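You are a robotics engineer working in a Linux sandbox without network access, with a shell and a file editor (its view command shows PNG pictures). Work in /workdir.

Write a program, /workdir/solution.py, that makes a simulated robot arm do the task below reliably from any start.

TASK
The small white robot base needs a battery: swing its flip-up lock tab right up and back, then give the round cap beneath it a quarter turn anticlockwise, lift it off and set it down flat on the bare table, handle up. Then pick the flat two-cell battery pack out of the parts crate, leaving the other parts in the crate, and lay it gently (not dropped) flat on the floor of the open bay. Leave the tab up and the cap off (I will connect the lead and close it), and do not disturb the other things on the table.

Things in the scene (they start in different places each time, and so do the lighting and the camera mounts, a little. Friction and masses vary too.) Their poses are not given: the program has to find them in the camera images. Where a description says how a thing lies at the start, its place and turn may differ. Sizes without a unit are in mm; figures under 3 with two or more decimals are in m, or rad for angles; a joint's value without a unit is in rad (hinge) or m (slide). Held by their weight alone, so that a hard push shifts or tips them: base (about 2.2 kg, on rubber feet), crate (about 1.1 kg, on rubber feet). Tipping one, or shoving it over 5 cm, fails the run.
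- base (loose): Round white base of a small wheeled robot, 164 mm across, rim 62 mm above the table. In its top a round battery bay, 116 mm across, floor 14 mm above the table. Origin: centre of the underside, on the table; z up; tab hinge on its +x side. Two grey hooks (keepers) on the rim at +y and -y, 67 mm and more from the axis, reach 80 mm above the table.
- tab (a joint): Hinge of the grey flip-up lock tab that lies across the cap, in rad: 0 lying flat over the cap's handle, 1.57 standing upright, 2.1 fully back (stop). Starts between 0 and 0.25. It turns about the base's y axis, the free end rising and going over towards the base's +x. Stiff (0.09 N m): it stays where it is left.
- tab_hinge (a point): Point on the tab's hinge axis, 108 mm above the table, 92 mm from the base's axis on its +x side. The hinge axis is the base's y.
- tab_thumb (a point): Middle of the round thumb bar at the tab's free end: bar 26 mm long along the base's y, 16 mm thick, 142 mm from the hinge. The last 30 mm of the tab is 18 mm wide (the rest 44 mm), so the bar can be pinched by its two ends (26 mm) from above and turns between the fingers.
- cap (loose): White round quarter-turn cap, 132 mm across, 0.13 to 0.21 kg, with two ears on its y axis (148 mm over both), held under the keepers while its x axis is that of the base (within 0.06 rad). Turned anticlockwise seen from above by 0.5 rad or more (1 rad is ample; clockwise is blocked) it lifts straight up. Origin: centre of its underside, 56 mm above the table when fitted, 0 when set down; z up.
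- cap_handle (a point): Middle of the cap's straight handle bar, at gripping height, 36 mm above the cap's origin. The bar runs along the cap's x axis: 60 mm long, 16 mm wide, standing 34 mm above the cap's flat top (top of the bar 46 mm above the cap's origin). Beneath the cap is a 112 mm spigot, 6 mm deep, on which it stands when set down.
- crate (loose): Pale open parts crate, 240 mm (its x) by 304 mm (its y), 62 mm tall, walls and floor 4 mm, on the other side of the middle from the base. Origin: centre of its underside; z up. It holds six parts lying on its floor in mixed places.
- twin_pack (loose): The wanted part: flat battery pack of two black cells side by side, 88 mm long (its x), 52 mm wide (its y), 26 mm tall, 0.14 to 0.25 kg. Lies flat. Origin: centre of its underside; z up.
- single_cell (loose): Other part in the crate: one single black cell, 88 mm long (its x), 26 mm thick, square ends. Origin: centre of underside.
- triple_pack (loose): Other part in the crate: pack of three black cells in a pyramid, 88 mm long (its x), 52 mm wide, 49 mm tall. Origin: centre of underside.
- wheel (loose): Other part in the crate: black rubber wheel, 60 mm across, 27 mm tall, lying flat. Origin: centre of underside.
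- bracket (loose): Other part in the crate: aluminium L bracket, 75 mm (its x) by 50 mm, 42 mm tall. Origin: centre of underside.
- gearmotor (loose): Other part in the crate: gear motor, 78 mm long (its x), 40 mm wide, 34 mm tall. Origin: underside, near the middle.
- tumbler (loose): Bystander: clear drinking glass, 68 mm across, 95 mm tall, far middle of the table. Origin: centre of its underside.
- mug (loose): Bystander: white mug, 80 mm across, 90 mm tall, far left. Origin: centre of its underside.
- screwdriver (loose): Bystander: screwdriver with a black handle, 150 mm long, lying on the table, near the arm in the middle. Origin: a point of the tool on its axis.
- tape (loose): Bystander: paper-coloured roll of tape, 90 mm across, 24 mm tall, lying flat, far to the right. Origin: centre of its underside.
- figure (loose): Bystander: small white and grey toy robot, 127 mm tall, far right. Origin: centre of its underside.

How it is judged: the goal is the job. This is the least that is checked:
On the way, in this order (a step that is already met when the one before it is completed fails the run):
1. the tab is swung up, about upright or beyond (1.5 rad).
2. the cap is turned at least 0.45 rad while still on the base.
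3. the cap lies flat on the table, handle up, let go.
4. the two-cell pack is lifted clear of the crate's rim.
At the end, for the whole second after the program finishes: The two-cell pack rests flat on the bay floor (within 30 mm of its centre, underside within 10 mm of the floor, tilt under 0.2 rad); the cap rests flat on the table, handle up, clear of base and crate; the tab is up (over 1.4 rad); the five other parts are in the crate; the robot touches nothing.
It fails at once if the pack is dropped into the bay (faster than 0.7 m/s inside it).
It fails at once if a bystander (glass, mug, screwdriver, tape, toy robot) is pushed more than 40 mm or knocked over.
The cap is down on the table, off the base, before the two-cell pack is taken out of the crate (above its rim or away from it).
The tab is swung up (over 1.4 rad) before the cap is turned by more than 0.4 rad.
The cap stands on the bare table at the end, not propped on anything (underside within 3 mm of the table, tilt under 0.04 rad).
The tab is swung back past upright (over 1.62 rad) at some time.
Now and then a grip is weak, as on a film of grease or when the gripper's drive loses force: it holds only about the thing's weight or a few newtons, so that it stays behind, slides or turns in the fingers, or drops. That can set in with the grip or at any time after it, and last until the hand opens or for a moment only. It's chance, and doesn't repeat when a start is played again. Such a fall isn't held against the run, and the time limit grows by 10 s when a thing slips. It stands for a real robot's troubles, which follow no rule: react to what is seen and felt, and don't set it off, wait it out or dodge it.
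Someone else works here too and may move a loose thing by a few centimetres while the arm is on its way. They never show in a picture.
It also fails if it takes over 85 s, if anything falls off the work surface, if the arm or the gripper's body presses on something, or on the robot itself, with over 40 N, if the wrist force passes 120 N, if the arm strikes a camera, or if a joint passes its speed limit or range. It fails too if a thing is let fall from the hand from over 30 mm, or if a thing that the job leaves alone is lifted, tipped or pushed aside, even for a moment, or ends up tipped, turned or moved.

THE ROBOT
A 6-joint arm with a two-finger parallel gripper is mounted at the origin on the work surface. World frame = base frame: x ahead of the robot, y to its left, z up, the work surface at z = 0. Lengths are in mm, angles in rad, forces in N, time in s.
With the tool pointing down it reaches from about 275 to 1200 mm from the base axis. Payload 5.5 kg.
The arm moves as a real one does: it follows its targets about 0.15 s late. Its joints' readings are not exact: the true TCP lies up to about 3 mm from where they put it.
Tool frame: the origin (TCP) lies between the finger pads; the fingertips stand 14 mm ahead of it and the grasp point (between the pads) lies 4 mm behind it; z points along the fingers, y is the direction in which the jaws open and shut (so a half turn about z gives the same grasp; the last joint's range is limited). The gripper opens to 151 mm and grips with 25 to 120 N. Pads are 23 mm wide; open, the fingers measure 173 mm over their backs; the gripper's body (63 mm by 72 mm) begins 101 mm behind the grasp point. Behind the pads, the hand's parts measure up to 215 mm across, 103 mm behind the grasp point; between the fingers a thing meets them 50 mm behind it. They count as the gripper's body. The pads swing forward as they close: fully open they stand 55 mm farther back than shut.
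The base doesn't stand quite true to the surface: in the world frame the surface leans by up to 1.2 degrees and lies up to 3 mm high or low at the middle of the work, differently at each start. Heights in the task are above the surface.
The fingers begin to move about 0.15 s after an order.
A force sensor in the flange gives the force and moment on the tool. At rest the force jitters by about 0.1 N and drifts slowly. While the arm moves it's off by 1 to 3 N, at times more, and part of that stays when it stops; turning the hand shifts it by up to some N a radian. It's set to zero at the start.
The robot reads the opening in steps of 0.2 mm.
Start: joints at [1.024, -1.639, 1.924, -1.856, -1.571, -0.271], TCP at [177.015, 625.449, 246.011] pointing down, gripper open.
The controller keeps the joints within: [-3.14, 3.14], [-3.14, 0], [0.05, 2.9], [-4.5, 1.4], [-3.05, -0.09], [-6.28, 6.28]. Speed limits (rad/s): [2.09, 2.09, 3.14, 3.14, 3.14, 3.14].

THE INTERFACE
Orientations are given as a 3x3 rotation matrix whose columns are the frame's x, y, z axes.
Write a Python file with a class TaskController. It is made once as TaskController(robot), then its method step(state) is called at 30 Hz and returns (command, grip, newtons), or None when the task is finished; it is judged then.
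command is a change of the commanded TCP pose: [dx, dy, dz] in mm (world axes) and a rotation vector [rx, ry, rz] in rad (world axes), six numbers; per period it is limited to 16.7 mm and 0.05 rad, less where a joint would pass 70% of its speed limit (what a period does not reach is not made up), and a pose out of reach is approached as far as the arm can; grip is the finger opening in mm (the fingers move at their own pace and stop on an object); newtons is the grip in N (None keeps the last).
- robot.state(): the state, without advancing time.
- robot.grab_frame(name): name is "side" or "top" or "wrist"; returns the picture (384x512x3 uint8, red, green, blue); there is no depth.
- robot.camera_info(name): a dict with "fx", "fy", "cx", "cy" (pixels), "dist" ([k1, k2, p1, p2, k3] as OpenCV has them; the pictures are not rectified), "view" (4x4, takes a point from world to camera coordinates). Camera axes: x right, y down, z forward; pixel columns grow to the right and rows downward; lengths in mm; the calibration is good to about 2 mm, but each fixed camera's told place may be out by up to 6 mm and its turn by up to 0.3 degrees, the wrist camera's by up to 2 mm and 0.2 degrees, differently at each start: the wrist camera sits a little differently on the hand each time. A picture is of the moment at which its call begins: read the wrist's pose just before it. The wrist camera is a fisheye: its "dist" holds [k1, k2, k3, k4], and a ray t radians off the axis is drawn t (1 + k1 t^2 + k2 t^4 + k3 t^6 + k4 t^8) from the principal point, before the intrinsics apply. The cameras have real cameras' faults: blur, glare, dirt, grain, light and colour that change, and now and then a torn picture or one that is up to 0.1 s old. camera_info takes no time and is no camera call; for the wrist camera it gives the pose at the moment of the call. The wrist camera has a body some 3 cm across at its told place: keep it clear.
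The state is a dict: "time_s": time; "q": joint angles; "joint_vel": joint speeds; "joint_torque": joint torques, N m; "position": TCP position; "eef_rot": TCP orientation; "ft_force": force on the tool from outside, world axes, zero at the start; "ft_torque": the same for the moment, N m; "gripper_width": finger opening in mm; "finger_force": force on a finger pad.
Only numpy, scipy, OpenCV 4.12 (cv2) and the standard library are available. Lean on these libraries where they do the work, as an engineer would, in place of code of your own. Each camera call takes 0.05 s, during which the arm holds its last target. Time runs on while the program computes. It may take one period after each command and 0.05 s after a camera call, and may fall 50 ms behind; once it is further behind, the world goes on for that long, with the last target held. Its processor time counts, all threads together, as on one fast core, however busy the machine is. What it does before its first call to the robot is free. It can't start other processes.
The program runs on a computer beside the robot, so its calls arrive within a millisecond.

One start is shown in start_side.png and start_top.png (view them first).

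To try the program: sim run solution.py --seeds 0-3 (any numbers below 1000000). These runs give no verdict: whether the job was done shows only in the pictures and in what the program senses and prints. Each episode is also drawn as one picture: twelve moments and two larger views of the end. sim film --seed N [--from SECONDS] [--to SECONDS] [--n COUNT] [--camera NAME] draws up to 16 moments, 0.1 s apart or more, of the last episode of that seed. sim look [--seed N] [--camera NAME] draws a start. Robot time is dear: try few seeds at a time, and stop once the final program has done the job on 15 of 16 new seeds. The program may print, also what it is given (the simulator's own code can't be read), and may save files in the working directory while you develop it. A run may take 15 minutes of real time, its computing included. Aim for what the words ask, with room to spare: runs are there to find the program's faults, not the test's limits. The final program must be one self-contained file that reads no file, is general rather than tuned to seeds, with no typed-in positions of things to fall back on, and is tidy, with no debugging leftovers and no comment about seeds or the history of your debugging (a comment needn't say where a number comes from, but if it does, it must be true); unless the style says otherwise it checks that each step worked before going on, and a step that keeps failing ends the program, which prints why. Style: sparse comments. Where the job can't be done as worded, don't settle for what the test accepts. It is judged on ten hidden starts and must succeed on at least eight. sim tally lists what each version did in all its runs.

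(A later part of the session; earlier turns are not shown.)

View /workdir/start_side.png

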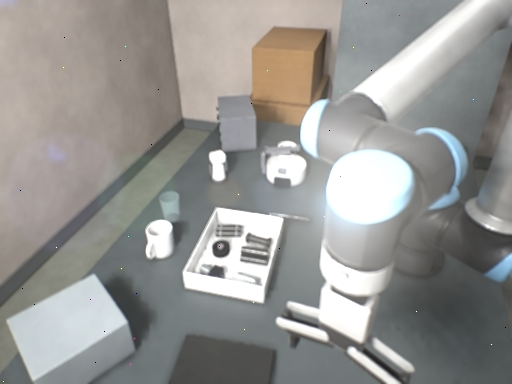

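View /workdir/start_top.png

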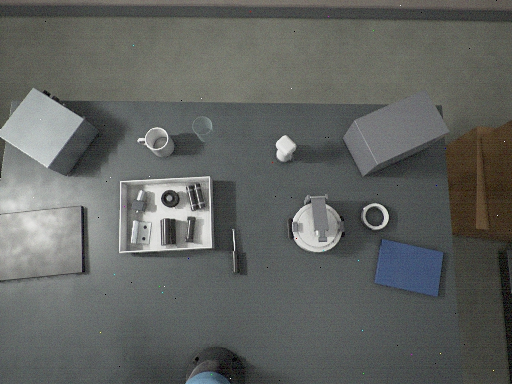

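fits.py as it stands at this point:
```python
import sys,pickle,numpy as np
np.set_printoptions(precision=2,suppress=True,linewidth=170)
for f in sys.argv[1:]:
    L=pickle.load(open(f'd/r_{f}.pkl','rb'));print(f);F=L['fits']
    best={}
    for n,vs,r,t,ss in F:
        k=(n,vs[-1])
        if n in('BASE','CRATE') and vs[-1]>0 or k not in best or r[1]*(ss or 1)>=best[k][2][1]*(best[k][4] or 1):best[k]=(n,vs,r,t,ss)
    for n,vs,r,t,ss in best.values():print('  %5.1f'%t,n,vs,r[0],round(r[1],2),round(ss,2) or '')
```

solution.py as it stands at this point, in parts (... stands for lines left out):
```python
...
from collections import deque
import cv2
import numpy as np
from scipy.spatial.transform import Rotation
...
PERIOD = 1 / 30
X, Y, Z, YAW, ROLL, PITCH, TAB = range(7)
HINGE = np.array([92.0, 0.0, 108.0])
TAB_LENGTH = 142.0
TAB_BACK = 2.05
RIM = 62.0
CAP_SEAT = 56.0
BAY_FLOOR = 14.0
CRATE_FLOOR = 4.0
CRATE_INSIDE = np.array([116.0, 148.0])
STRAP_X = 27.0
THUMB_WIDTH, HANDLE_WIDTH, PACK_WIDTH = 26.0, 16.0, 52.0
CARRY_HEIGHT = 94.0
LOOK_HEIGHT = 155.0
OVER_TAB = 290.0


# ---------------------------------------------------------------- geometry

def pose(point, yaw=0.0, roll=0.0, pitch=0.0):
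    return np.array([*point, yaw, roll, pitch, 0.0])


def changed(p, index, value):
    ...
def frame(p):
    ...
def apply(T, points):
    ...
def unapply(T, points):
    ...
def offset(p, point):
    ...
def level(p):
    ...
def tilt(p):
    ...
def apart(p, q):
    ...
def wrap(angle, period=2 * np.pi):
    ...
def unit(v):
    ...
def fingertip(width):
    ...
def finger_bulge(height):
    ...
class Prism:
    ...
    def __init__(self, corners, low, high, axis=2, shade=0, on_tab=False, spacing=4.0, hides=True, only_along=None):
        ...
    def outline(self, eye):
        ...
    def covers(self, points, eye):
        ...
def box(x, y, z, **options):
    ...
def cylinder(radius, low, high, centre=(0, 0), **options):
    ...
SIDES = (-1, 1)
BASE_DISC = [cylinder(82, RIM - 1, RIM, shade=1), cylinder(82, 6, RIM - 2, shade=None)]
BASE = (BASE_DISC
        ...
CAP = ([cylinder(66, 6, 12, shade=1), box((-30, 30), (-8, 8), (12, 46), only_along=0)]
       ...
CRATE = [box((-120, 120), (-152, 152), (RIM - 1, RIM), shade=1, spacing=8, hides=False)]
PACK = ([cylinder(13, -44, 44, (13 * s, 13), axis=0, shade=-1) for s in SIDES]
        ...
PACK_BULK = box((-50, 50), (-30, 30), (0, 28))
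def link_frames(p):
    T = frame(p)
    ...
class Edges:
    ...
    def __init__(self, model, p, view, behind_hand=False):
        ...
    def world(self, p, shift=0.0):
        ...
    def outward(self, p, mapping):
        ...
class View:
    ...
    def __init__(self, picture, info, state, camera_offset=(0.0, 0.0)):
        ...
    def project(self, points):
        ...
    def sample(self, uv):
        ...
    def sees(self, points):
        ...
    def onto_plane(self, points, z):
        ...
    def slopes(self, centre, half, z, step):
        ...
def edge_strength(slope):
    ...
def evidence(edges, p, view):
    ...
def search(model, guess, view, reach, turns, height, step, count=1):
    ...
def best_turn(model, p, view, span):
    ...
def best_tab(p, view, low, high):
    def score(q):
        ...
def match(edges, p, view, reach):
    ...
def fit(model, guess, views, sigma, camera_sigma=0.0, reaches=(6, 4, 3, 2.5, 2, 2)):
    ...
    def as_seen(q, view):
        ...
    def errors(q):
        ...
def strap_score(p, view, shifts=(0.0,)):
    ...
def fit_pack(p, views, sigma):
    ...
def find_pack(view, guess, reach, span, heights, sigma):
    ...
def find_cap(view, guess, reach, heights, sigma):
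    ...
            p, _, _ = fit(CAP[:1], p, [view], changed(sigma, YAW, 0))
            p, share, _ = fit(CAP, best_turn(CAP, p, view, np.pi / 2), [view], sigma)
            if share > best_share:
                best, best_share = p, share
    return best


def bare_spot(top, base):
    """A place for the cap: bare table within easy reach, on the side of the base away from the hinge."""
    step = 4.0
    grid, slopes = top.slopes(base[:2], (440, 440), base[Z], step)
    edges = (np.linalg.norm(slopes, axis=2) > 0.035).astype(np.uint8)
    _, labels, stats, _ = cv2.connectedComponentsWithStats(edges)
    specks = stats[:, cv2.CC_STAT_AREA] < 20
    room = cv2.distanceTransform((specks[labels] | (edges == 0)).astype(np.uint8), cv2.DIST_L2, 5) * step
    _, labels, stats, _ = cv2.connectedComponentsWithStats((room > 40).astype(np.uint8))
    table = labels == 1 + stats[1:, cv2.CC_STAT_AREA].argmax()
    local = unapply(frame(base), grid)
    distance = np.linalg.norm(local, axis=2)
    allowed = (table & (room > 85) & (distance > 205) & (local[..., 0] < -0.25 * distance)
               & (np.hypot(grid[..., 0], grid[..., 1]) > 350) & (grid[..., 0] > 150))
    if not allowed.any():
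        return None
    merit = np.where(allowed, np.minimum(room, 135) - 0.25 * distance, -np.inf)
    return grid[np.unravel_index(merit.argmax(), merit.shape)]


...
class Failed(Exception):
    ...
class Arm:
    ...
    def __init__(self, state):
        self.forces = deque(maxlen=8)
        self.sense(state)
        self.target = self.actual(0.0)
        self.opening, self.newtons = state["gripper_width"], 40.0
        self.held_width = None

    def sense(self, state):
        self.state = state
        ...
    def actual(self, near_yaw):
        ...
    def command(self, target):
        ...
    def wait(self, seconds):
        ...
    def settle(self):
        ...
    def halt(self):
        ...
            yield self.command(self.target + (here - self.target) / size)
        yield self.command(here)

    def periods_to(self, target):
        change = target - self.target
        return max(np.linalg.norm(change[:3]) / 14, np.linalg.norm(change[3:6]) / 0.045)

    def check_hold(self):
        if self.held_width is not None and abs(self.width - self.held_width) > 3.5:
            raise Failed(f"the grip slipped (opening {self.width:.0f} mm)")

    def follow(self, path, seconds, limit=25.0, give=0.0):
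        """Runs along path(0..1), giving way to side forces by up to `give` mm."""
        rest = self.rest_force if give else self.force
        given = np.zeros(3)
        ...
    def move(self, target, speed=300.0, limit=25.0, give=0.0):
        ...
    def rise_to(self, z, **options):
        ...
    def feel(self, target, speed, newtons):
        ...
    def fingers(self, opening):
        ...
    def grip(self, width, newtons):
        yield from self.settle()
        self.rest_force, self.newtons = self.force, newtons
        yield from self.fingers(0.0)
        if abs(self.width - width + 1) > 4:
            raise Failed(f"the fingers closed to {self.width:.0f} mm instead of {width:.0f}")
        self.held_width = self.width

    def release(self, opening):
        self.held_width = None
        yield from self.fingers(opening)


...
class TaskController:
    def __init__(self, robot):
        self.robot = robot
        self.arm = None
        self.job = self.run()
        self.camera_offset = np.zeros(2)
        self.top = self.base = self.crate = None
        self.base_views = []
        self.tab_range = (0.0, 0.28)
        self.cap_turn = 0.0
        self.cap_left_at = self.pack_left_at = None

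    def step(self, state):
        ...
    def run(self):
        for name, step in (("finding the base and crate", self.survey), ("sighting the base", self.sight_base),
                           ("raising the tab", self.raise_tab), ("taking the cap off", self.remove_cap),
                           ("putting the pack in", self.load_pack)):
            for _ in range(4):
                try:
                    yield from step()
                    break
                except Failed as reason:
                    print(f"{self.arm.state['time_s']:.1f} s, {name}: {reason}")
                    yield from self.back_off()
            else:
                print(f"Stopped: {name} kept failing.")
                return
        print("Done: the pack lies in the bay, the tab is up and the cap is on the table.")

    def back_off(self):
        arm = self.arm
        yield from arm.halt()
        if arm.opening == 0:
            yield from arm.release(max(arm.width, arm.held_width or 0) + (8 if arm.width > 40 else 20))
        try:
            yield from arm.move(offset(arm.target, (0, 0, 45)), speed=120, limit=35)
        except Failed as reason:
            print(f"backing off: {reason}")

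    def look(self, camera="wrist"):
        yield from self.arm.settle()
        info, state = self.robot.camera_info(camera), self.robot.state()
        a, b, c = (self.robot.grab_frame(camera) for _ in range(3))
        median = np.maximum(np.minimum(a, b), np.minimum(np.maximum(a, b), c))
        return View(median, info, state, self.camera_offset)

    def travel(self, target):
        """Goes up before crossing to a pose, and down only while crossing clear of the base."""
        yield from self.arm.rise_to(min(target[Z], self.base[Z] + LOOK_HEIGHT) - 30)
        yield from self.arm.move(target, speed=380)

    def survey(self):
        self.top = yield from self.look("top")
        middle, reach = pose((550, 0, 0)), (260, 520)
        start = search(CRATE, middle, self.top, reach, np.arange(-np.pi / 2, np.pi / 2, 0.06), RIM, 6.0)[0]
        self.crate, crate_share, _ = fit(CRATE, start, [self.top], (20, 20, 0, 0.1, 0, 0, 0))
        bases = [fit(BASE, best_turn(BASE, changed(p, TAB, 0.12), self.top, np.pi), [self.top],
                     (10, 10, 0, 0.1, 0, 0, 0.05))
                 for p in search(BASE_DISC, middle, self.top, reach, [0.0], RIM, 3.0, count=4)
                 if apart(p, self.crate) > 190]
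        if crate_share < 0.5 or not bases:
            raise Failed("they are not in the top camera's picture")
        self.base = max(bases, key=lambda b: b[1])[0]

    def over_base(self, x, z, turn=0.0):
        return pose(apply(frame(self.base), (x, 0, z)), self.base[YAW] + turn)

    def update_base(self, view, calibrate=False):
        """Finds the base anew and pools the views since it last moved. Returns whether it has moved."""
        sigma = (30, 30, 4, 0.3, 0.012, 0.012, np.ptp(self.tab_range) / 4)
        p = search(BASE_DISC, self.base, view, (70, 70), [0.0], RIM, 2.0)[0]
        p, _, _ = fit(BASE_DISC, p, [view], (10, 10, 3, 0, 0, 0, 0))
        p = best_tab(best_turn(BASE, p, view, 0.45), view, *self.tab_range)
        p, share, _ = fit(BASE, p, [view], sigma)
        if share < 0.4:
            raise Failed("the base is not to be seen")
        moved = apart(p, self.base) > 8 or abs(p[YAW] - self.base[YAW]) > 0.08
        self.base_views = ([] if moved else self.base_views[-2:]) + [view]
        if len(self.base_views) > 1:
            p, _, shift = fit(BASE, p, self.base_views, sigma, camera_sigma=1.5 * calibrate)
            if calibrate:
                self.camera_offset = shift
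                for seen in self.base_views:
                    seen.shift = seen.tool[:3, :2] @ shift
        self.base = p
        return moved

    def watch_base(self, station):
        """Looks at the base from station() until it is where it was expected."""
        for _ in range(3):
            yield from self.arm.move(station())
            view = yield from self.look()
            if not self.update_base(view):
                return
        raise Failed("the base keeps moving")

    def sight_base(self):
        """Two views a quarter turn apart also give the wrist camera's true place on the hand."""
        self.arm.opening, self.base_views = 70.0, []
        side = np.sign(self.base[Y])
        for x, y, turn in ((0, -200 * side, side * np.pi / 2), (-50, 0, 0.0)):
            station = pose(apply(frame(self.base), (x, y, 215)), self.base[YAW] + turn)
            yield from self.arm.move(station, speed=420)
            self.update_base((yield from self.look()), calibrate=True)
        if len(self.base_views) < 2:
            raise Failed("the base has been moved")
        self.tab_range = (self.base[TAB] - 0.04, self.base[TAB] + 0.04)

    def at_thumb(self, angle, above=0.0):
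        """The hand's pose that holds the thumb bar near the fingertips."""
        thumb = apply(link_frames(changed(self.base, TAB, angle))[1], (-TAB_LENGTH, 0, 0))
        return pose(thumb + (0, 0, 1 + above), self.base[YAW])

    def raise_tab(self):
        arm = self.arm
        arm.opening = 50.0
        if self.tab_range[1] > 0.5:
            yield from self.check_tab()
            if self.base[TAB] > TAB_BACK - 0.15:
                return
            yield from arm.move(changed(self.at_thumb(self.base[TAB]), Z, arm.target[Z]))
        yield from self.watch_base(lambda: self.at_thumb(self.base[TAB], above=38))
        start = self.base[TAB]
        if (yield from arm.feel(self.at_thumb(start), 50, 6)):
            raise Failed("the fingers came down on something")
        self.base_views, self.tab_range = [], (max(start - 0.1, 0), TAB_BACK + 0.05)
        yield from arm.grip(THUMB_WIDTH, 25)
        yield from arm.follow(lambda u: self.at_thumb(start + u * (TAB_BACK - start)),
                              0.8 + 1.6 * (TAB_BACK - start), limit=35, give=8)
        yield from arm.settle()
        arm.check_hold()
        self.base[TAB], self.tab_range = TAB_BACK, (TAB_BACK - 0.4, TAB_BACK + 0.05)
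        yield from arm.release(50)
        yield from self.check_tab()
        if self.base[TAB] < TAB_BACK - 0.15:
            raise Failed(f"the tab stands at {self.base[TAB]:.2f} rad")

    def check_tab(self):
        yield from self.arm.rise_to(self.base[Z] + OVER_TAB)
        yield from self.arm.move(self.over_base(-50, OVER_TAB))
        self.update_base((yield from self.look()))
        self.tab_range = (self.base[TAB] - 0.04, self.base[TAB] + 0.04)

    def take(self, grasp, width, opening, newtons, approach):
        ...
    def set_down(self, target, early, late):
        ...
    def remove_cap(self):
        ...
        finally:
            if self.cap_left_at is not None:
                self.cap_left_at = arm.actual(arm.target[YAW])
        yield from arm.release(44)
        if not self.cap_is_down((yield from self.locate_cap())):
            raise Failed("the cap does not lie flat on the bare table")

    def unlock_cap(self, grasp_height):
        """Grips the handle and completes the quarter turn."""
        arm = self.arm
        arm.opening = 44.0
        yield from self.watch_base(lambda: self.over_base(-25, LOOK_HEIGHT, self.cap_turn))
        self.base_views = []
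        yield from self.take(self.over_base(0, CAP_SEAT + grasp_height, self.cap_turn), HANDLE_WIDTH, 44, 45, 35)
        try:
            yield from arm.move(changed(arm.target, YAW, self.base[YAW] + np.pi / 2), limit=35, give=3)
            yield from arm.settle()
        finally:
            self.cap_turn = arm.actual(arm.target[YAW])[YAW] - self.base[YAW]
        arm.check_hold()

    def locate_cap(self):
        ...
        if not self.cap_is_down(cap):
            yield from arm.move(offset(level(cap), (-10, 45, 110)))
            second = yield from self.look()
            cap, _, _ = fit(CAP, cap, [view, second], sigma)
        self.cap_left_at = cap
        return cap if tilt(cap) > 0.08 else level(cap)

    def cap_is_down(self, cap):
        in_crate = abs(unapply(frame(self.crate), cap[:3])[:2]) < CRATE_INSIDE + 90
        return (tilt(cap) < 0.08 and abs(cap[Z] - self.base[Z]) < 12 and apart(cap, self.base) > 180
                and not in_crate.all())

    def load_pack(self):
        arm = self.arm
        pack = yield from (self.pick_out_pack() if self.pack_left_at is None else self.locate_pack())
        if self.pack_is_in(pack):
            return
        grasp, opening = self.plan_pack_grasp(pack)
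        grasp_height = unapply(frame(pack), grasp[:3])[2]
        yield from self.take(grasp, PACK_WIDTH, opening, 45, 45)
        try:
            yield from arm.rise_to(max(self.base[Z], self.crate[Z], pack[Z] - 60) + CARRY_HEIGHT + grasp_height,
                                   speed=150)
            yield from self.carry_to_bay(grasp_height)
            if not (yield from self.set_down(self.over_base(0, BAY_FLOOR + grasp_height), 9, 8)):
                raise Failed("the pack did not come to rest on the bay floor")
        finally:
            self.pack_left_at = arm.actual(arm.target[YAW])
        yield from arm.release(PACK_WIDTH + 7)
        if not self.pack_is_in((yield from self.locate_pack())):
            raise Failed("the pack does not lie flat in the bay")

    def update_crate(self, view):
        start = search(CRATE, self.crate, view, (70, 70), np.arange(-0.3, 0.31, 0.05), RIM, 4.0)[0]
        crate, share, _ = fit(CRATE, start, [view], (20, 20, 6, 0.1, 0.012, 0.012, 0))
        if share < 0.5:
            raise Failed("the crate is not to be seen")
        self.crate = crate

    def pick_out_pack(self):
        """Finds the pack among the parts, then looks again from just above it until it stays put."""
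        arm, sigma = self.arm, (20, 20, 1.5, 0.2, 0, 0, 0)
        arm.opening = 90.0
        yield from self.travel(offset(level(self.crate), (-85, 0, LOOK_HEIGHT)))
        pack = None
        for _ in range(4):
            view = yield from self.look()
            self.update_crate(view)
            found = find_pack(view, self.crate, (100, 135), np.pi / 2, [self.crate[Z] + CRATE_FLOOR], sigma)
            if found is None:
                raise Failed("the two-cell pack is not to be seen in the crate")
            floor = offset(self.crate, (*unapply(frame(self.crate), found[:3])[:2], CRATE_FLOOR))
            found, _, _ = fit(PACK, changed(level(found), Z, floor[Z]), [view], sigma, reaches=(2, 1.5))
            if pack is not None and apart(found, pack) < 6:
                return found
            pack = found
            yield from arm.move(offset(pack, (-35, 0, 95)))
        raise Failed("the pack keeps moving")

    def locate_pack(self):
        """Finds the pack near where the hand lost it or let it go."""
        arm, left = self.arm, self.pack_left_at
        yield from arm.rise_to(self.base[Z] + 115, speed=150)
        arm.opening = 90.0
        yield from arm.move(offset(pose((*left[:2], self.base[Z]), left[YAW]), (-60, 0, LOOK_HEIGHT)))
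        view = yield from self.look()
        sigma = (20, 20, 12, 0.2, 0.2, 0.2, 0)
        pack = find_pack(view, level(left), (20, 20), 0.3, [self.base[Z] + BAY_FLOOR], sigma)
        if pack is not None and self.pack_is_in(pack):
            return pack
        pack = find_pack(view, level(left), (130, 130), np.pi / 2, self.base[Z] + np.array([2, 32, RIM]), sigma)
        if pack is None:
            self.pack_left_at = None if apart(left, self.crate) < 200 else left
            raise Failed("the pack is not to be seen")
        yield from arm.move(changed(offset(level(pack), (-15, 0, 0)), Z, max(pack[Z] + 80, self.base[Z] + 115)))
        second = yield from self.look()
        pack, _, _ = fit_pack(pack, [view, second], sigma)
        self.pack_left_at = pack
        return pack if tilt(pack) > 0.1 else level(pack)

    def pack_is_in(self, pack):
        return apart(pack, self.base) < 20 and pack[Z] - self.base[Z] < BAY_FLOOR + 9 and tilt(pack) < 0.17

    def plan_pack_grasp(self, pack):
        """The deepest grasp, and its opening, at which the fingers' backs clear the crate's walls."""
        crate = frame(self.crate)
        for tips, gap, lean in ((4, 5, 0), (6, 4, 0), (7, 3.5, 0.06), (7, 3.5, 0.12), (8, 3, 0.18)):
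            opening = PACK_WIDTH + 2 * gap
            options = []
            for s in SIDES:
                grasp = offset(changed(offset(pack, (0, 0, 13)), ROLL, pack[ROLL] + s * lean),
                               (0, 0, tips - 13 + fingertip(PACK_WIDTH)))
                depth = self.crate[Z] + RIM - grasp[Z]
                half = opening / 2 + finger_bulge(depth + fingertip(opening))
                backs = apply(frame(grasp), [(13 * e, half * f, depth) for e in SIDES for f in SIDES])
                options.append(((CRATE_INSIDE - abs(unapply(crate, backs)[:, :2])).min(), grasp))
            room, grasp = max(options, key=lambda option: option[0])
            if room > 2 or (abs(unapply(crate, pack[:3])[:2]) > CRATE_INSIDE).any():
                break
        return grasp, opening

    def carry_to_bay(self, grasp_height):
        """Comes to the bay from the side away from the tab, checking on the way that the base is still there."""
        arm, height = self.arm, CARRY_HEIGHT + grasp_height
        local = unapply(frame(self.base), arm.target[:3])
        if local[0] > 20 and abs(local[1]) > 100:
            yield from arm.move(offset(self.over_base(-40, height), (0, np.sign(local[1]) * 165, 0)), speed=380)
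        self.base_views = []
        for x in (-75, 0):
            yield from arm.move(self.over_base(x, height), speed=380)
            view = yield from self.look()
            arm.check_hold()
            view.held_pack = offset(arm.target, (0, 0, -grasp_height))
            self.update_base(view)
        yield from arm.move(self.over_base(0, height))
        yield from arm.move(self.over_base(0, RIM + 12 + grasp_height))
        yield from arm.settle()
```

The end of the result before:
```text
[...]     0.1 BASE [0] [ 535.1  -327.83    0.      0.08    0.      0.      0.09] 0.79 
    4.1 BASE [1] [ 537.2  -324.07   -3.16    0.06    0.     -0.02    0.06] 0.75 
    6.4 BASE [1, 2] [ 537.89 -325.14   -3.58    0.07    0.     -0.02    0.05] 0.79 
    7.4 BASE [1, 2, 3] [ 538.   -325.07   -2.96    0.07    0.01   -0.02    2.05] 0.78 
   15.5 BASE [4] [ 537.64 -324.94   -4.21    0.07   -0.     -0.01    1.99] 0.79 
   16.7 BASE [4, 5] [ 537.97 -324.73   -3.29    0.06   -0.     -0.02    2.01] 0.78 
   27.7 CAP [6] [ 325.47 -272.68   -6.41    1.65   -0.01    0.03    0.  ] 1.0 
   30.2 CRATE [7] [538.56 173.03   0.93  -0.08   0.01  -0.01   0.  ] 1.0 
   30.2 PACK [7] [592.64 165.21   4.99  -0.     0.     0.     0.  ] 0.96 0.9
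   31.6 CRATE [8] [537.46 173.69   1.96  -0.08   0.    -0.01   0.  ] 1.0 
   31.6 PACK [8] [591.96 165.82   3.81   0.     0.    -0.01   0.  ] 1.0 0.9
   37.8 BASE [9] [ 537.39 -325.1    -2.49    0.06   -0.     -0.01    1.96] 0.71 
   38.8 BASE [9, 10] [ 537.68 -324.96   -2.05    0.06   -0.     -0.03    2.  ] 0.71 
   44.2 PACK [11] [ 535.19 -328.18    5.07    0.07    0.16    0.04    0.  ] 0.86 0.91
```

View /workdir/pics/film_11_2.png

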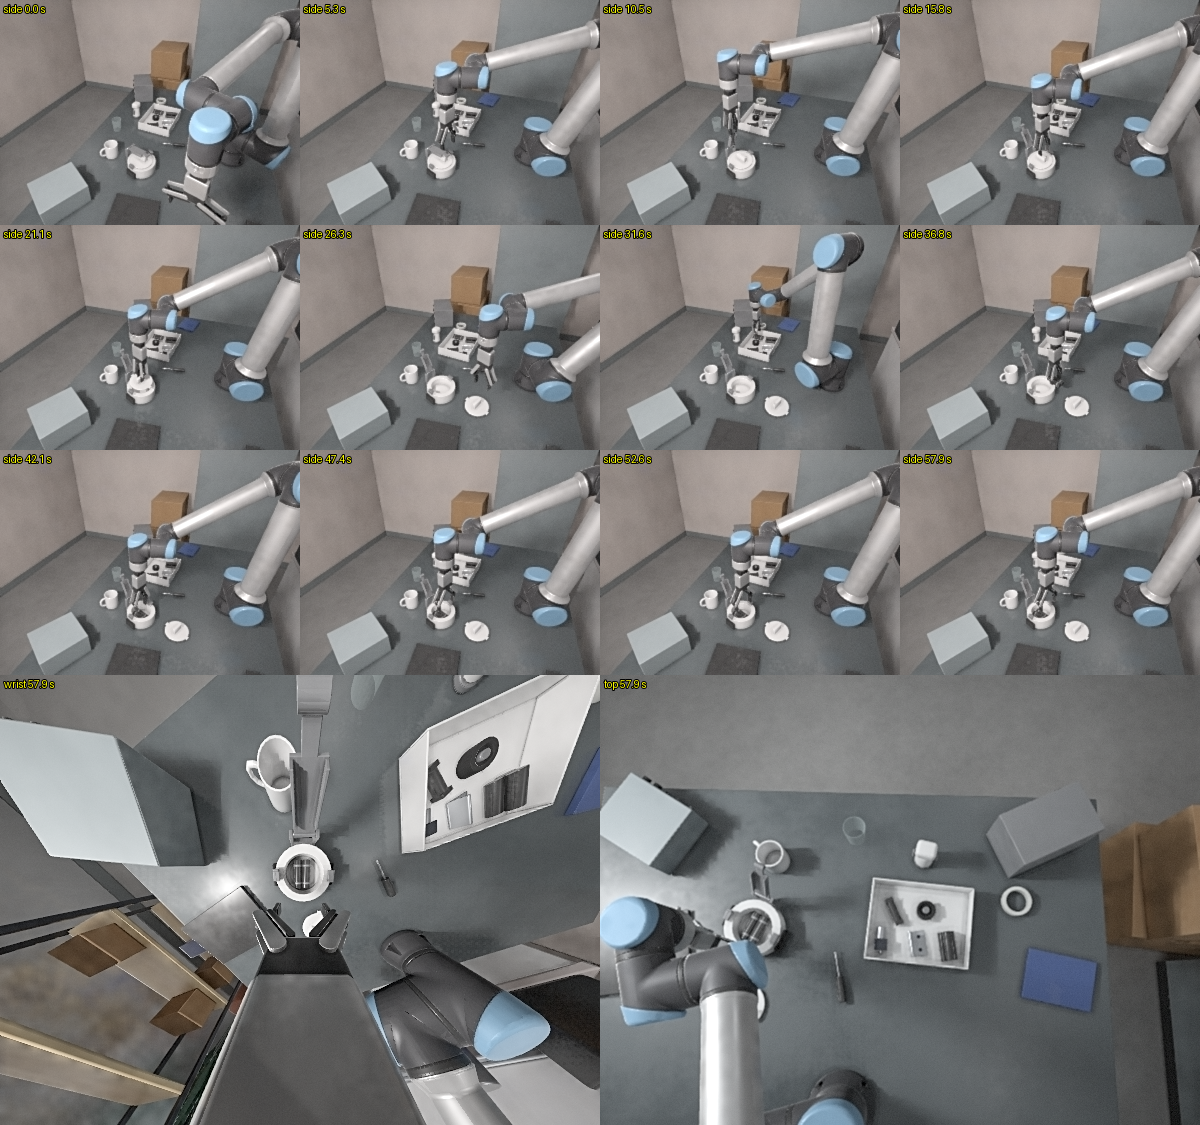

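```bash
cd /workdir; cat > tr.py <<'E'
import sys,pickle,numpy as np,cv2
ims=[]
for f in sys.argv[1:]:
    T=np.array(pickle.load(open(f'd/r_{f}.pkl','rb'))['tr']);im=np.full((330,1900,3),255,np.uint8);k=1900/max(60,T[-1,0])
    for t in range(0,90,2):cv2.line(im,(int(t*k),0),(int(t*k),330),(230,230,230));cv2.putText(im,str(t),(int(t*k),325),0,.4,(0,0,0))
    for y in range(-20,21,10):cv2.line(im,(0,130-y*5),(1900,130-y*5),(230,230,230))
    for y,c in ((130-T[:,8]*5,(0,0,255)),(130-T[:,9]*5,(0,160,0)),(130-T[:,10]*5,(255,0,0)),(310-T[:,3]*.5,(0,0,0)),(310-T[:,11],(255,0,255))):
        cv2.polylines(im,[np.c_[T[:,0]*k,y].astype(np.int32)],False,c)
    cv2.putText(im,f,(5,15),0,.5,(0,0,0));ims.append(im)
cv2.imwrite('m2.png',np.vstack(ims))
E
python3 tr.py 14935 12635 16246 14006
```

View /workdir/m2.png

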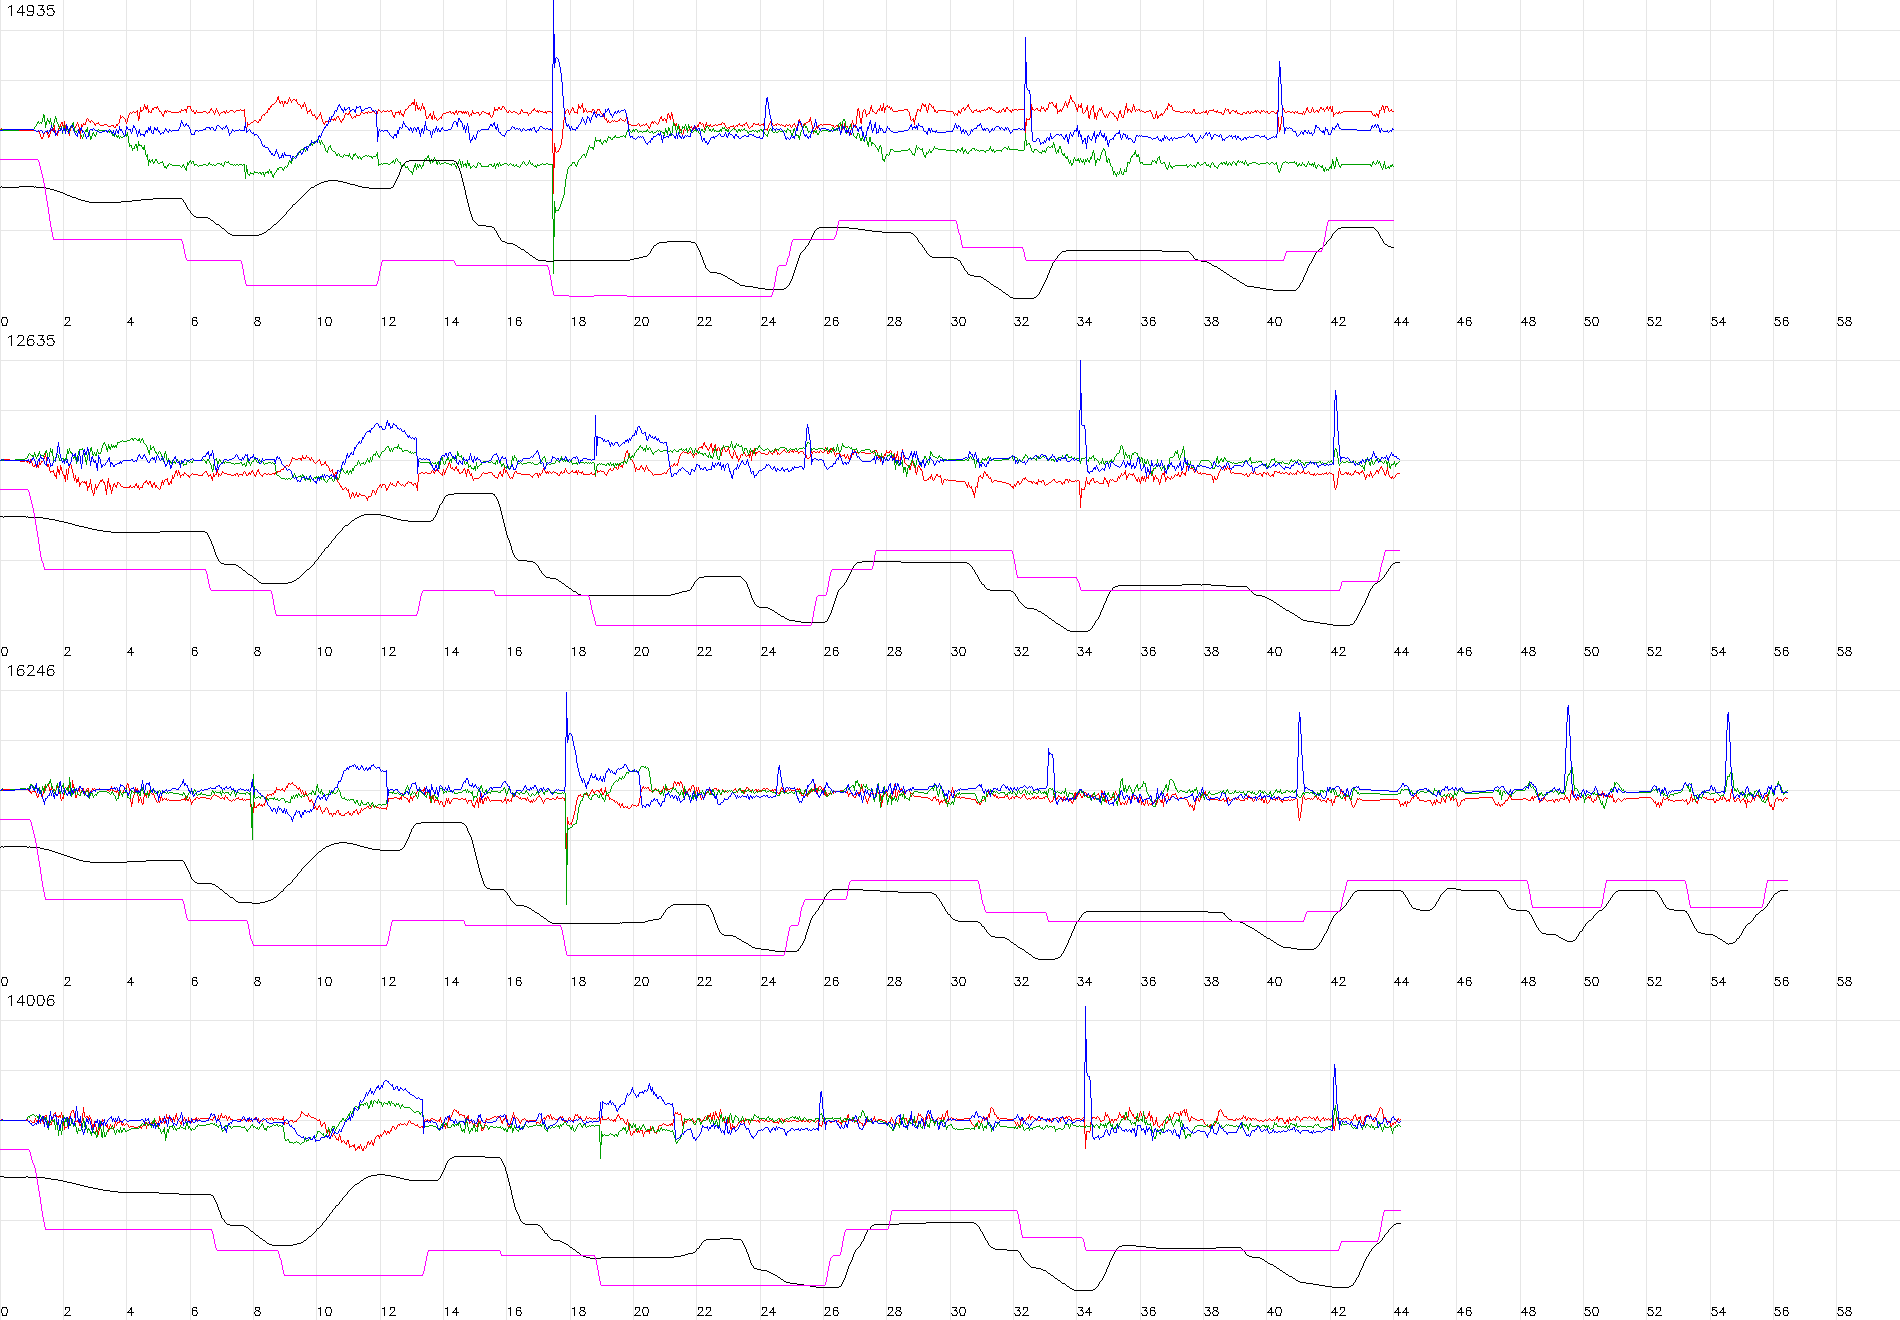

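```bash
cd /workdir; cat > e2.py <<'E'
exec(open('ed.py').read())
rep("CARRY_HEIGHT = 94.0","CARRY_HEIGHT = 104.0")
rep("OVER_TAB = 290.0\n","OVER_TAB = 290.0\nHANDLE_GRASP = 31.0\n")
rep('''def bare_spot(top, base):
    """A place for the cap: bare table within easy reach, on the side of the base away from the hinge."""''',
'''def bare_spot(top, base, crate):
    """A place for the cap: bare table within easy reach, away from the hinge and from the pack's way."""''')
rep("    merit = np.where(allowed, np.minimum(room, 135) - 0.25 * distance, -np.inf)",
"    towards_crate = (grid - base[:3]) @ unit(crate[:3] - base[:3])\n    merit = np.where(allowed, np.minimum(room, 135) - 0.25 * distance - 0.1 * towards_crate, -np.inf)")
rep('''        self.held_width = None

    def sense''','''        self.held_width = None
        self.rest_force = self.force

    def sense''')
rep('''    def check_hold(self):
        if self.held_width is not None and abs(self.width - self.held_width) > 3.5:
''','''    def holding(self):
        return self.held_width is not None and abs(self.width - self.held_width) < 3.5

    def check_hold(self):
        if self.held_width is not None and not self.holding():
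''')
rep('''        self.rest_force, self.newtons = self.force, newtons
        yield from self.fingers(0.0)
''','''        self.rest_force, self.newtons = self.force, 25.0
        for self.opening in np.arange(self.width, width - 3, -50 * PERIOD):
            yield np.zeros(6)
        yield from self.wait(0.1)
        self.newtons = newtons
        yield from self.fingers(0.0)
''')
rep("        self.top = self.base = self.crate = None\n","        self.top = self.base = self.crate = self.spot = None\n")
between("    def back_off","    def look(",'''    def back_off(self, carrying):
        """Frees the hand after a failure. A load still held is lowered until it rests, not dropped."""
        arm = self.arm
        yield from arm.halt()
        try:
            if carrying and arm.holding():
                yield from arm.wait(0.3)
                yield from arm.feel(changed(arm.target, Z, self.base[Z] + 10), 30, 5)
        except Failed as reason:
            print(f"lowering: {reason}")
        if arm.opening == 0:
            width = max(arm.width, arm.held_width or 0)
            yield from arm.release(width + (7 if width > 40 else 20))
        try:
            yield from arm.move(offset(arm.target, (0, 0, 45)), speed=120, limit=35)
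        except Failed as reason:
            print(f"backing off: {reason}")

''')
rep("yield from self.back_off()","yield from self.back_off(carrying=step != self.raise_tab)")
between("    def travel","    def survey","")
rep("        yield from self.travel(offset(level(self.crate), (-85, 0, LOOK_HEIGHT)))","        yield from arm.rise_to(self.base[Z] + 125)\n        yield from arm.move(offset(level(self.crate), (-85, 0, LOOK_HEIGHT)), speed=380)")
between("    def update_base","    def watch_base",'''    def base_sigma(self):
        return 30, 30, 4, 0.3, 0.012, 0.012, np.ptp(self.tab_range) / 4

    def update_base(self, view):
        """Finds the base anew and pools the views since it last moved. Returns whether it has moved."""
        p = search(BASE_DISC, self.base, view, (70, 70), [0.0], RIM, 2.0)[0]
        p, _, _ = fit(BASE_DISC, p, [view], (10, 10, 3, 0, 0, 0, 0))
        p = best_tab(best_turn(BASE, p, view, 0.45), view, *self.tab_range)
        p, share, _ = fit(BASE, p, [view], self.base_sigma())
        if share < 0.4:
            raise Failed("the base is not to be seen")
        moved = apart(p, self.base) > 10 or abs(p[YAW] - self.base[YAW]) > 0.08
        self.base_views = ([] if moved else self.base_views[-2:]) + [view]
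        if len(self.base_views) > 1:
            p, _, _ = fit(BASE, p, self.base_views, self.base_sigma())
        self.base = p
        return moved

    def pin_tab(self):
        self.tab_range = (self.base[TAB] - 0.04, self.base[TAB] + 0.04)

''')
between("    def sight_base","    def at_thumb",'''    def sight_base(self):
        """A slanting view gives the tab's angle; two from above, a quarter turn apart, the camera's place on the hand."""
        arm, side = self.arm, np.sign(self.base[Y])
        arm.opening, self.base_views = 110.0, []
        if self.tab_range[1] - self.tab_range[0] > 0.1:
            station = pose(apply(frame(self.base), (-20, -190 * side, 215)), self.base[YAW] + side * np.pi / 2)
            yield from arm.move(station, speed=420)
            self.update_base((yield from self.look()))
            self.pin_tab()
        for y, turn in ((-45 * side, side * np.pi / 2), (0, 0.0)):
            yield from arm.move(pose(apply(frame(self.base), (-45 * (y == 0), y, 190)), self.base[YAW] + turn))
            self.update_base((yield from self.look()))
        if len(self.base_views) < 2:
            raise Failed("the base has been moved")
        _, _, shift = fit(BASE, self.base, self.base_views[-2:], self.base_sigma(), camera_sigma=1.5)
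        self.camera_offset = shift
        for view in self.base_views:
            view.shift = view.tool[:3, :2] @ shift
        self.base, _, _ = fit(BASE, self.base, self.base_views, self.base_sigma())
        self.pin_tab()

''')
rep('''        for y, turn in ((-45 * side, side * np.pi / 2), (0, 0.0)):
            yield from arm.move(pose(apply(frame(self.base), (-45 * (y == 0), y, 190)), self.base[YAW] + turn))
''','''        for x, y, turn in ((0, -45 * side, side * np.pi / 2), (-45, 0, 0.0)):
            yield from arm.move(pose(apply(frame(self.base), (x, y, 190)), self.base[YAW] + turn))
''')
rep('''        self.update_base((yield from self.look()))
        self.tab_range = (self.base[TAB] - 0.04, self.base[TAB] + 0.04)
''','''        self.update_base((yield from self.look()))
        self.pin_tab()
''')
rep("if self.tab_range[1] > 0.5:","if self.tab_touched:")
rep("        self.base_views, self.tab_range = [], (max(start - 0.1, 0), TAB_BACK + 0.05)\n","        self.tab_touched, self.base_views, self.tab_range = True, [], (max(start - 0.1, 0), TAB_BACK + 0.05)\n")
rep("        self.tab_range = (0.0, 0.28)\n","        self.tab_range, self.tab_touched = (0.0, 0.28), False\n")
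between("    def take(","    def unlock_cap",'''    def take(self, grasp, width, opening, approach, slack):
        """Comes in along the hand's axis and grips; meeting something within `slack` mm of the grasp is allowed."""
        arm = self.arm
        arm.opening = opening
        yield from arm.move(offset(grasp, (0, 0, approach)), speed=200)
        yield from arm.settle()
        if (yield from arm.feel(grasp, 45, 6)):
            if arm.target[Z] - grasp[Z] > slack:
                raise Failed("the fingers came down on something")
            yield from arm.move(offset(arm.target, (0, 0, 2)), limit=60)
        yield from arm.grip(width, 45)

    def set_down(self, target):
        """Lowers the load until it is felt to rest, slowly near the expected place."""
        if not (yield from self.arm.feel(offset(target, (0, 0, 8)), 40, 6)):
            yield from self.arm.feel(offset(target, (0, 0, -10)), 9, 3)

    def remove_cap(self):
        arm = self.arm
        if self.cap_left_at is None:
            yield from self.unlock_cap()
        else:
            cap = yield from self.locate_cap()
            if self.cap_is_down(cap):
                return
            yield from self.take(offset(cap, (0, 0, HANDLE_GRASP)), HANDLE_WIDTH, 50, 40, slack=14)
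        if (yield from arm.feel(offset(arm.target, (0, 0, 8)), 20, 14)):
            raise Failed("the cap is stuck")
        try:
            height = self.base[Z] + CARRY_HEIGHT + HANDLE_GRASP
            yield from arm.rise_to(max(height, arm.target[Z] + 25), speed=150)
            yield from arm.move(pose((*self.spot[:2], height), arm.target[YAW]))
            down = pose(self.spot + (0, 0, HANDLE_GRASP), arm.target[YAW])
            yield from arm.move(offset(down, (0, 0, 32)))
            yield from arm.settle()
            yield from self.set_down(down)
        finally:
            self.cap_left_at = arm.actual(arm.target[YAW])
        yield from arm.release(44)
        if not self.cap_is_down((yield from self.locate_cap())):
            raise Failed("the cap does not lie flat on the bare table")

''')
between("    def unlock_cap","        try:\n            yield from arm.move(changed(arm.target, YAW",'''    def unlock_cap(self):
        """Grips the handle and completes the quarter turn."""
        arm = self.arm
        arm.opening = 44.0
        yield from self.watch_base(lambda: self.over_base(-25, LOOK_HEIGHT, self.cap_turn))
        self.base_views = []
        self.spot = bare_spot(self.top, self.base, self.crate)
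        if self.spot is None:
            raise Failed("there is no bare table for the cap")
        yield from self.take(self.over_base(0, CAP_SEAT + HANDLE_GRASP, self.cap_turn), HANDLE_WIDTH, 44, 35, slack=10)
''')
between("    def cap_is_down","    def update_crate",'''    def cap_is_down(self, cap):
        return tilt(cap) < 0.08 and abs(cap[Z] - self.spot[Z]) < 14 and apart(cap, self.spot) < 25

    def load_pack(self):
        arm = self.arm
        pack = yield from (self.pick_out_pack() if self.pack_left_at is None else self.locate_pack())
        if self.pack_is_in(pack):
            return
        grasp, opening = self.plan_pack_grasp(pack)
        yield from self.take(grasp, PACK_WIDTH, opening, 45, slack=4)
        grasp_height = unapply(frame(pack), arm.target[:3])[2]
        try:
            yield from arm.rise_to(max(self.base[Z], self.crate[Z], pack[Z] - 70) + CARRY_HEIGHT + grasp_height,
                                   speed=150)
            yield from self.carry_to_base(CARRY_HEIGHT + grasp_height)
            yield from self.lower_into_bay(grasp_height)
        finally:
            self.pack_left_at = arm.actual(arm.target[YAW])
        yield from arm.release(PACK_WIDTH + 7)
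        if not self.pack_is_in((yield from self.locate_pack())):
            raise Failed("the pack does not lie flat in the bay")

''')
between("        sigma = (20, 20, 12, 0.2, 0.2, 0.2, 0)","    def plan_pack_grasp",'''        if apart(left, self.base) < 120:
            self.base_views = []
            self.update_base(view)
            pack, share, straps = max((fit_pack(p, [view], (10, 10, 1, 0.2, 0, 0, 0))
                                       for p in search(PACK, self.over_base(0, BAY_FLOOR), view, (15, 15),
                                                       np.arange(-1.5, 1.6, 0.1), 18, 2.0, count=2)),
                                      key=lambda found: found[1] * found[2])
            if share * straps > 0.45 and self.pack_is_in(pack):
                return pack
        sigma = (20, 20, 10, 0.2, 0.05, 0.25, 0)
        pack = find_pack(view, level(left), (130, 130), np.pi / 2, self.base[Z] + np.array([2, 32, RIM]), sigma)
        if pack is None:
            self.pack_left_at = None if apart(left, self.crate) < 200 else left
            raise Failed("the pack is not to be seen")
        yield from arm.move(changed(offset(level(pack), (-15, 0, 0)), Z, max(pack[Z] + 80, self.base[Z] + 115)))
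        views = [view, (yield from self.look())]
        pack, share, _ = fit_pack(pack, views, sigma)
        flat, flat_share, _ = fit_pack(changed(level(pack), Z, self.floor_under(pack)), views, (20, 20, 1, 0.2, 0, 0, 0))
        self.pack_left_at = flat if flat_share > share - 0.1 else pack
        return self.pack_left_at

    def in_crate(self, p):
        return (abs(unapply(frame(self.crate), p[:3])[:2]) < CRATE_INSIDE).all()

    def floor_under(self, p):
        if self.in_crate(p):
            return offset(self.crate, (*unapply(frame(self.crate), p[:3])[:2], CRATE_FLOOR))[Z]
        if apart(p, self.base) < 82:
            return self.base[Z] + (BAY_FLOOR if p[Z] - self.base[Z] < 45 else RIM)
        across = self.crate[:3] - self.base[:3]
        return self.base[Z] + across[Z] * ((p[:2] - self.base[:2]) @ across[:2]) / (across[:2] @ across[:2])

    def pack_is_in(self, pack):
        return apart(pack, self.base) < 16 and pack[Z] - self.base[Z] < BAY_FLOOR + 6 and tilt(pack) < 0.12

''')
rep('''            floor = offset(self.crate, (*unapply(frame(self.crate), found[:3])[:2], CRATE_FLOOR))
            found, _, _ = fit(PACK, changed(level(found), Z, floor[Z]),''','''            found, _, _ = fit(PACK, changed(level(found), Z, self.floor_under(found)),''')
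rep("if room > 2 or (abs(unapply(crate, pack[:3])[:2]) > CRATE_INSIDE).any():","if room > 2 or not self.in_crate(pack):")
i=s.index("    def carry_to_bay")
s=s[:i]+'''    def carry_to_base(self, height):
        """Keeps to the side of the base away from the tab."""
        local = unapply(frame(self.base), self.arm.target[:3])
        if local[X] > 20 and abs(local[Y]) > 100:
            yield from self.arm.move(offset(self.over_base(-60, height), (0, np.sign(local[Y]) * 165, 0)), speed=380)

    def lower_into_bay(self, grasp_height):
        """Checks where the base is now, and starts afresh if the pack meets the rim."""
        arm, height = self.arm, CARRY_HEIGHT + grasp_height
        for _ in range(3):
            self.base_views = []
            for x in (-75, 0):
                yield from arm.move(self.over_base(x, height), speed=380)
                view = yield from self.look()
                arm.check_hold()
                view.held_pack = offset(arm.target, (0, 0, -grasp_height))
                self.update_base(view)
            yield from arm.move(self.over_base(0, height))
            yield from arm.move(self.over_base(0, RIM + 18 + grasp_height))
            yield from arm.settle()
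            floor = self.over_base(0, BAY_FLOOR + grasp_height)
            yield from self.set_down(floor)
            if arm.target[Z] - floor[Z] < 24:
                return
            yield from arm.rise_to(self.base[Z] + height, speed=150, limit=60)
        raise Failed("the pack does not go into the bay")
'''
open('solution.py','w').write(s)
E
python3 e2.py; cat >> dev_tail.py <<'E'
    def cap_is_down(s,cap):
        if hasattr(s,'rel'):print('cap in hand',unapply(frame(s.rel),cap[:3]),'felt z',round(s.rel[2]-31-s.spot[2],1))
        return super().cap_is_down(cap)
    def set_down(s,t):
        yield from super().set_down(t);s.rel=s.arm.target;print('down at %.1f'%(s.rel[2]-t[2]))
    def pack_is_in(s,p):
        if apart(p,s.base)<100:print('pack in base',unapply(frame(s.base),p[:3]),p[3:6]-s.base[3:6])
        return super().pack_is_in(p)
E
cat solution.py dev_tail.py > dev.py; sim run dev.py --seeds 2,4-8
```

```text
seed 2: ran (47.61 s, 1.19 s of it while the program computed)
  peaks (forces smoothed over 0.04 s; joint_speed as a share of its limit): {'wrist_N': 18.37, 'joint_speed': 0.49}
  printed:
    id 16246
    down at 0.4
    cap in hand [  2.49  -1.43 -30.34] felt z 0.4
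    cap in hand [  2.49  -1.43 -30.34] felt z 0.4
    pack in crate [  58.13 -102.55    2.8 ] 0.01 grasp [ 0.07  0.83 17.58  0.   -0.18  0.    0.  ] 58.0
    down at 5.7
    pack in base [-0.7   2.3  13.89] [ 0.   -0.01  0.  ]
    pack in base [-0.7   2.3  13.89] [ 0.   -0.01  0.  ]
    Done: the pack lies in the bay, the tab is up and the cap is on the table.
    cam [ 2.76 -0.21]
seed 4: ran (47.78 s, 1.39 s of it while the program computed)
  peaks (forces smoothed over 0.04 s; joint_speed as a share of its limit): {'wrist_N': 15.56, 'joint_speed': 0.51}
  printed:
    id 13989
    down at 2.4
    cap in hand [  1.43  -0.32 -29.86] felt z 2.4
    cap in hand [  1.43  -0.32 -29.86] felt z 2.4
    pack in crate [ 55.62 -90.54   2.86] 0.24 grasp [-0.04  0.22 16.65  0.   -0.06  0.    0.  ] 59.0
    down at 1.8
    pack in base [-0.35  2.72 14.27] [-0.01  0.   -0.01]
    pack in base [-0.35  2.72 14.27] [-0.01  0.   -0.01]
    Done: the pack lies in the bay, the tab is up and the cap is on the table.
    cam [1.33 0.53]
seed 5: ran (49.36 s, 1.14 s of it while the program computed)
  peaks (forces smoothed over 0.04 s; joint_speed as a share of its limit): {'wrist_N': 9.84, 'joint_speed': 0.57}
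  printed:
    id 14211
    down at -1.7
    cap in hand [ -0.36  -0.34 -30.3 ] felt z -1.7
    cap in hand [ -0.36  -0.34 -30.3 ] felt z -1.7
    pack in crate [-55.27  -4.37   2.97] -0.0 grasp [ 0.    0.   13.66  0.    0.    0.    0.  ] 62.0
    down at 0.9
    pack in base [-0.09  0.89 13.53] [-0.02 -0.01  0.01]
    pack in base [-0.09  0.89 13.53] [-0.02 -0.01  0.01]
    Done: the pack lies in the bay, the tab is up and the cap is on the table.
    cam [-0.18 -0.58]
seed 6: ran (47.14 s, 1.23 s of it while the program computed)
  peaks (forces smoothed over 0.04 s; joint_speed as a share of its limit): {'wrist_N': 11.43, 'joint_speed': 0.45}
  printed:
    id 16310
    down at 3.3
    cap in hand [  1.48  -0.47 -31.62] felt z 3.3
    cap in hand [  1.48  -0.47 -31.62] felt z 3.3
    pack in crate [55.36 94.42  3.18] -0.17 grasp [-0.09 -0.43 16.63  0.    0.12  0.    0.  ] 59.0
    down at 1.8
    pack in base [ 0.09 -0.71 13.48] [-0.01 -0.   -0.01]
    pack in base [ 0.09 -0.71 13.48] [-0.01 -0.   -0.01]
    Done: the pack lies in the bay, the tab is up and the cap is on the table.
    cam [1.42 0.13]
seed 7: ran (49.38 s, 1.13 s of it while the program computed)
  peaks (forces smoothed over 0.04 s; joint_speed as a share of its limit): {'wrist_N': 12.54, 'joint_speed': 0.53}
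  printed:
    id 14520
    down at -3.5
    cap in hand [  0.34  -0.82 -30.67] felt z -3.5
    cap in hand [  0.34  -0.82 -30.67] felt z -3.5
    pack in crate [-56.36 -94.11   2.87] 0.16 grasp [-0.09  0.43 16.63  0.   -0.12  0.    0.  ] 59.0
    down at 2.1
    pack in base [-0.2   1.02 13.43] [ 0.01 -0.01  0.  ]
    pack in base [-0.2   1.02 13.43] [ 0.01 -0.01  0.  ]
    Done: the pack lies in the bay, the tab is up and the cap is on the table.
    cam [1.6  0.74]
seed 8: ran (48.22 s, 1.07 s of it while the program computed)
  peaks (forces smoothed over 0.04 s; joint_speed as a share of its limit): {'wrist_N': 10.71, 'joint_speed': 0.53}
  printed:
    id 17609
    down at 0.9
    cap in hand [ -0.03  -0.94 -30.78] felt z 0.9
    cap in hand [ -0.03  -0.94 -30.78] felt z 0.9
    pack in crate [56.52 -2.24  3.15] 0.04 grasp [ 0.    0.   13.66  0.    0.    0.    0.  ] 62.0
    down at 1.1
    pack in base [ 0.17  1.03 13.78] [0. 0. 0.]
    pack in base [ 0.17  1.03 13.78] [0. 0. 0.]
    Done: the pack lies in the bay, the tab is up and the cap is on the table.
    cam [1.67 0.63]
seed 2 drawn, picture: /workdir/pics/film_17_2.png
seed 4 drawn, picture: /workdir/pics/film_17_4.png
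seed 5 drawn, picture: /workdir/pics/film_17_5.png
seed 6 drawn, picture: /workdir/pics/film_17_6.png
seed 7 drawn, picture: /workdir/pics/film_17_7.png
seed 8 drawn, picture: /workdir/pics/film_17_8.png
6 run
```

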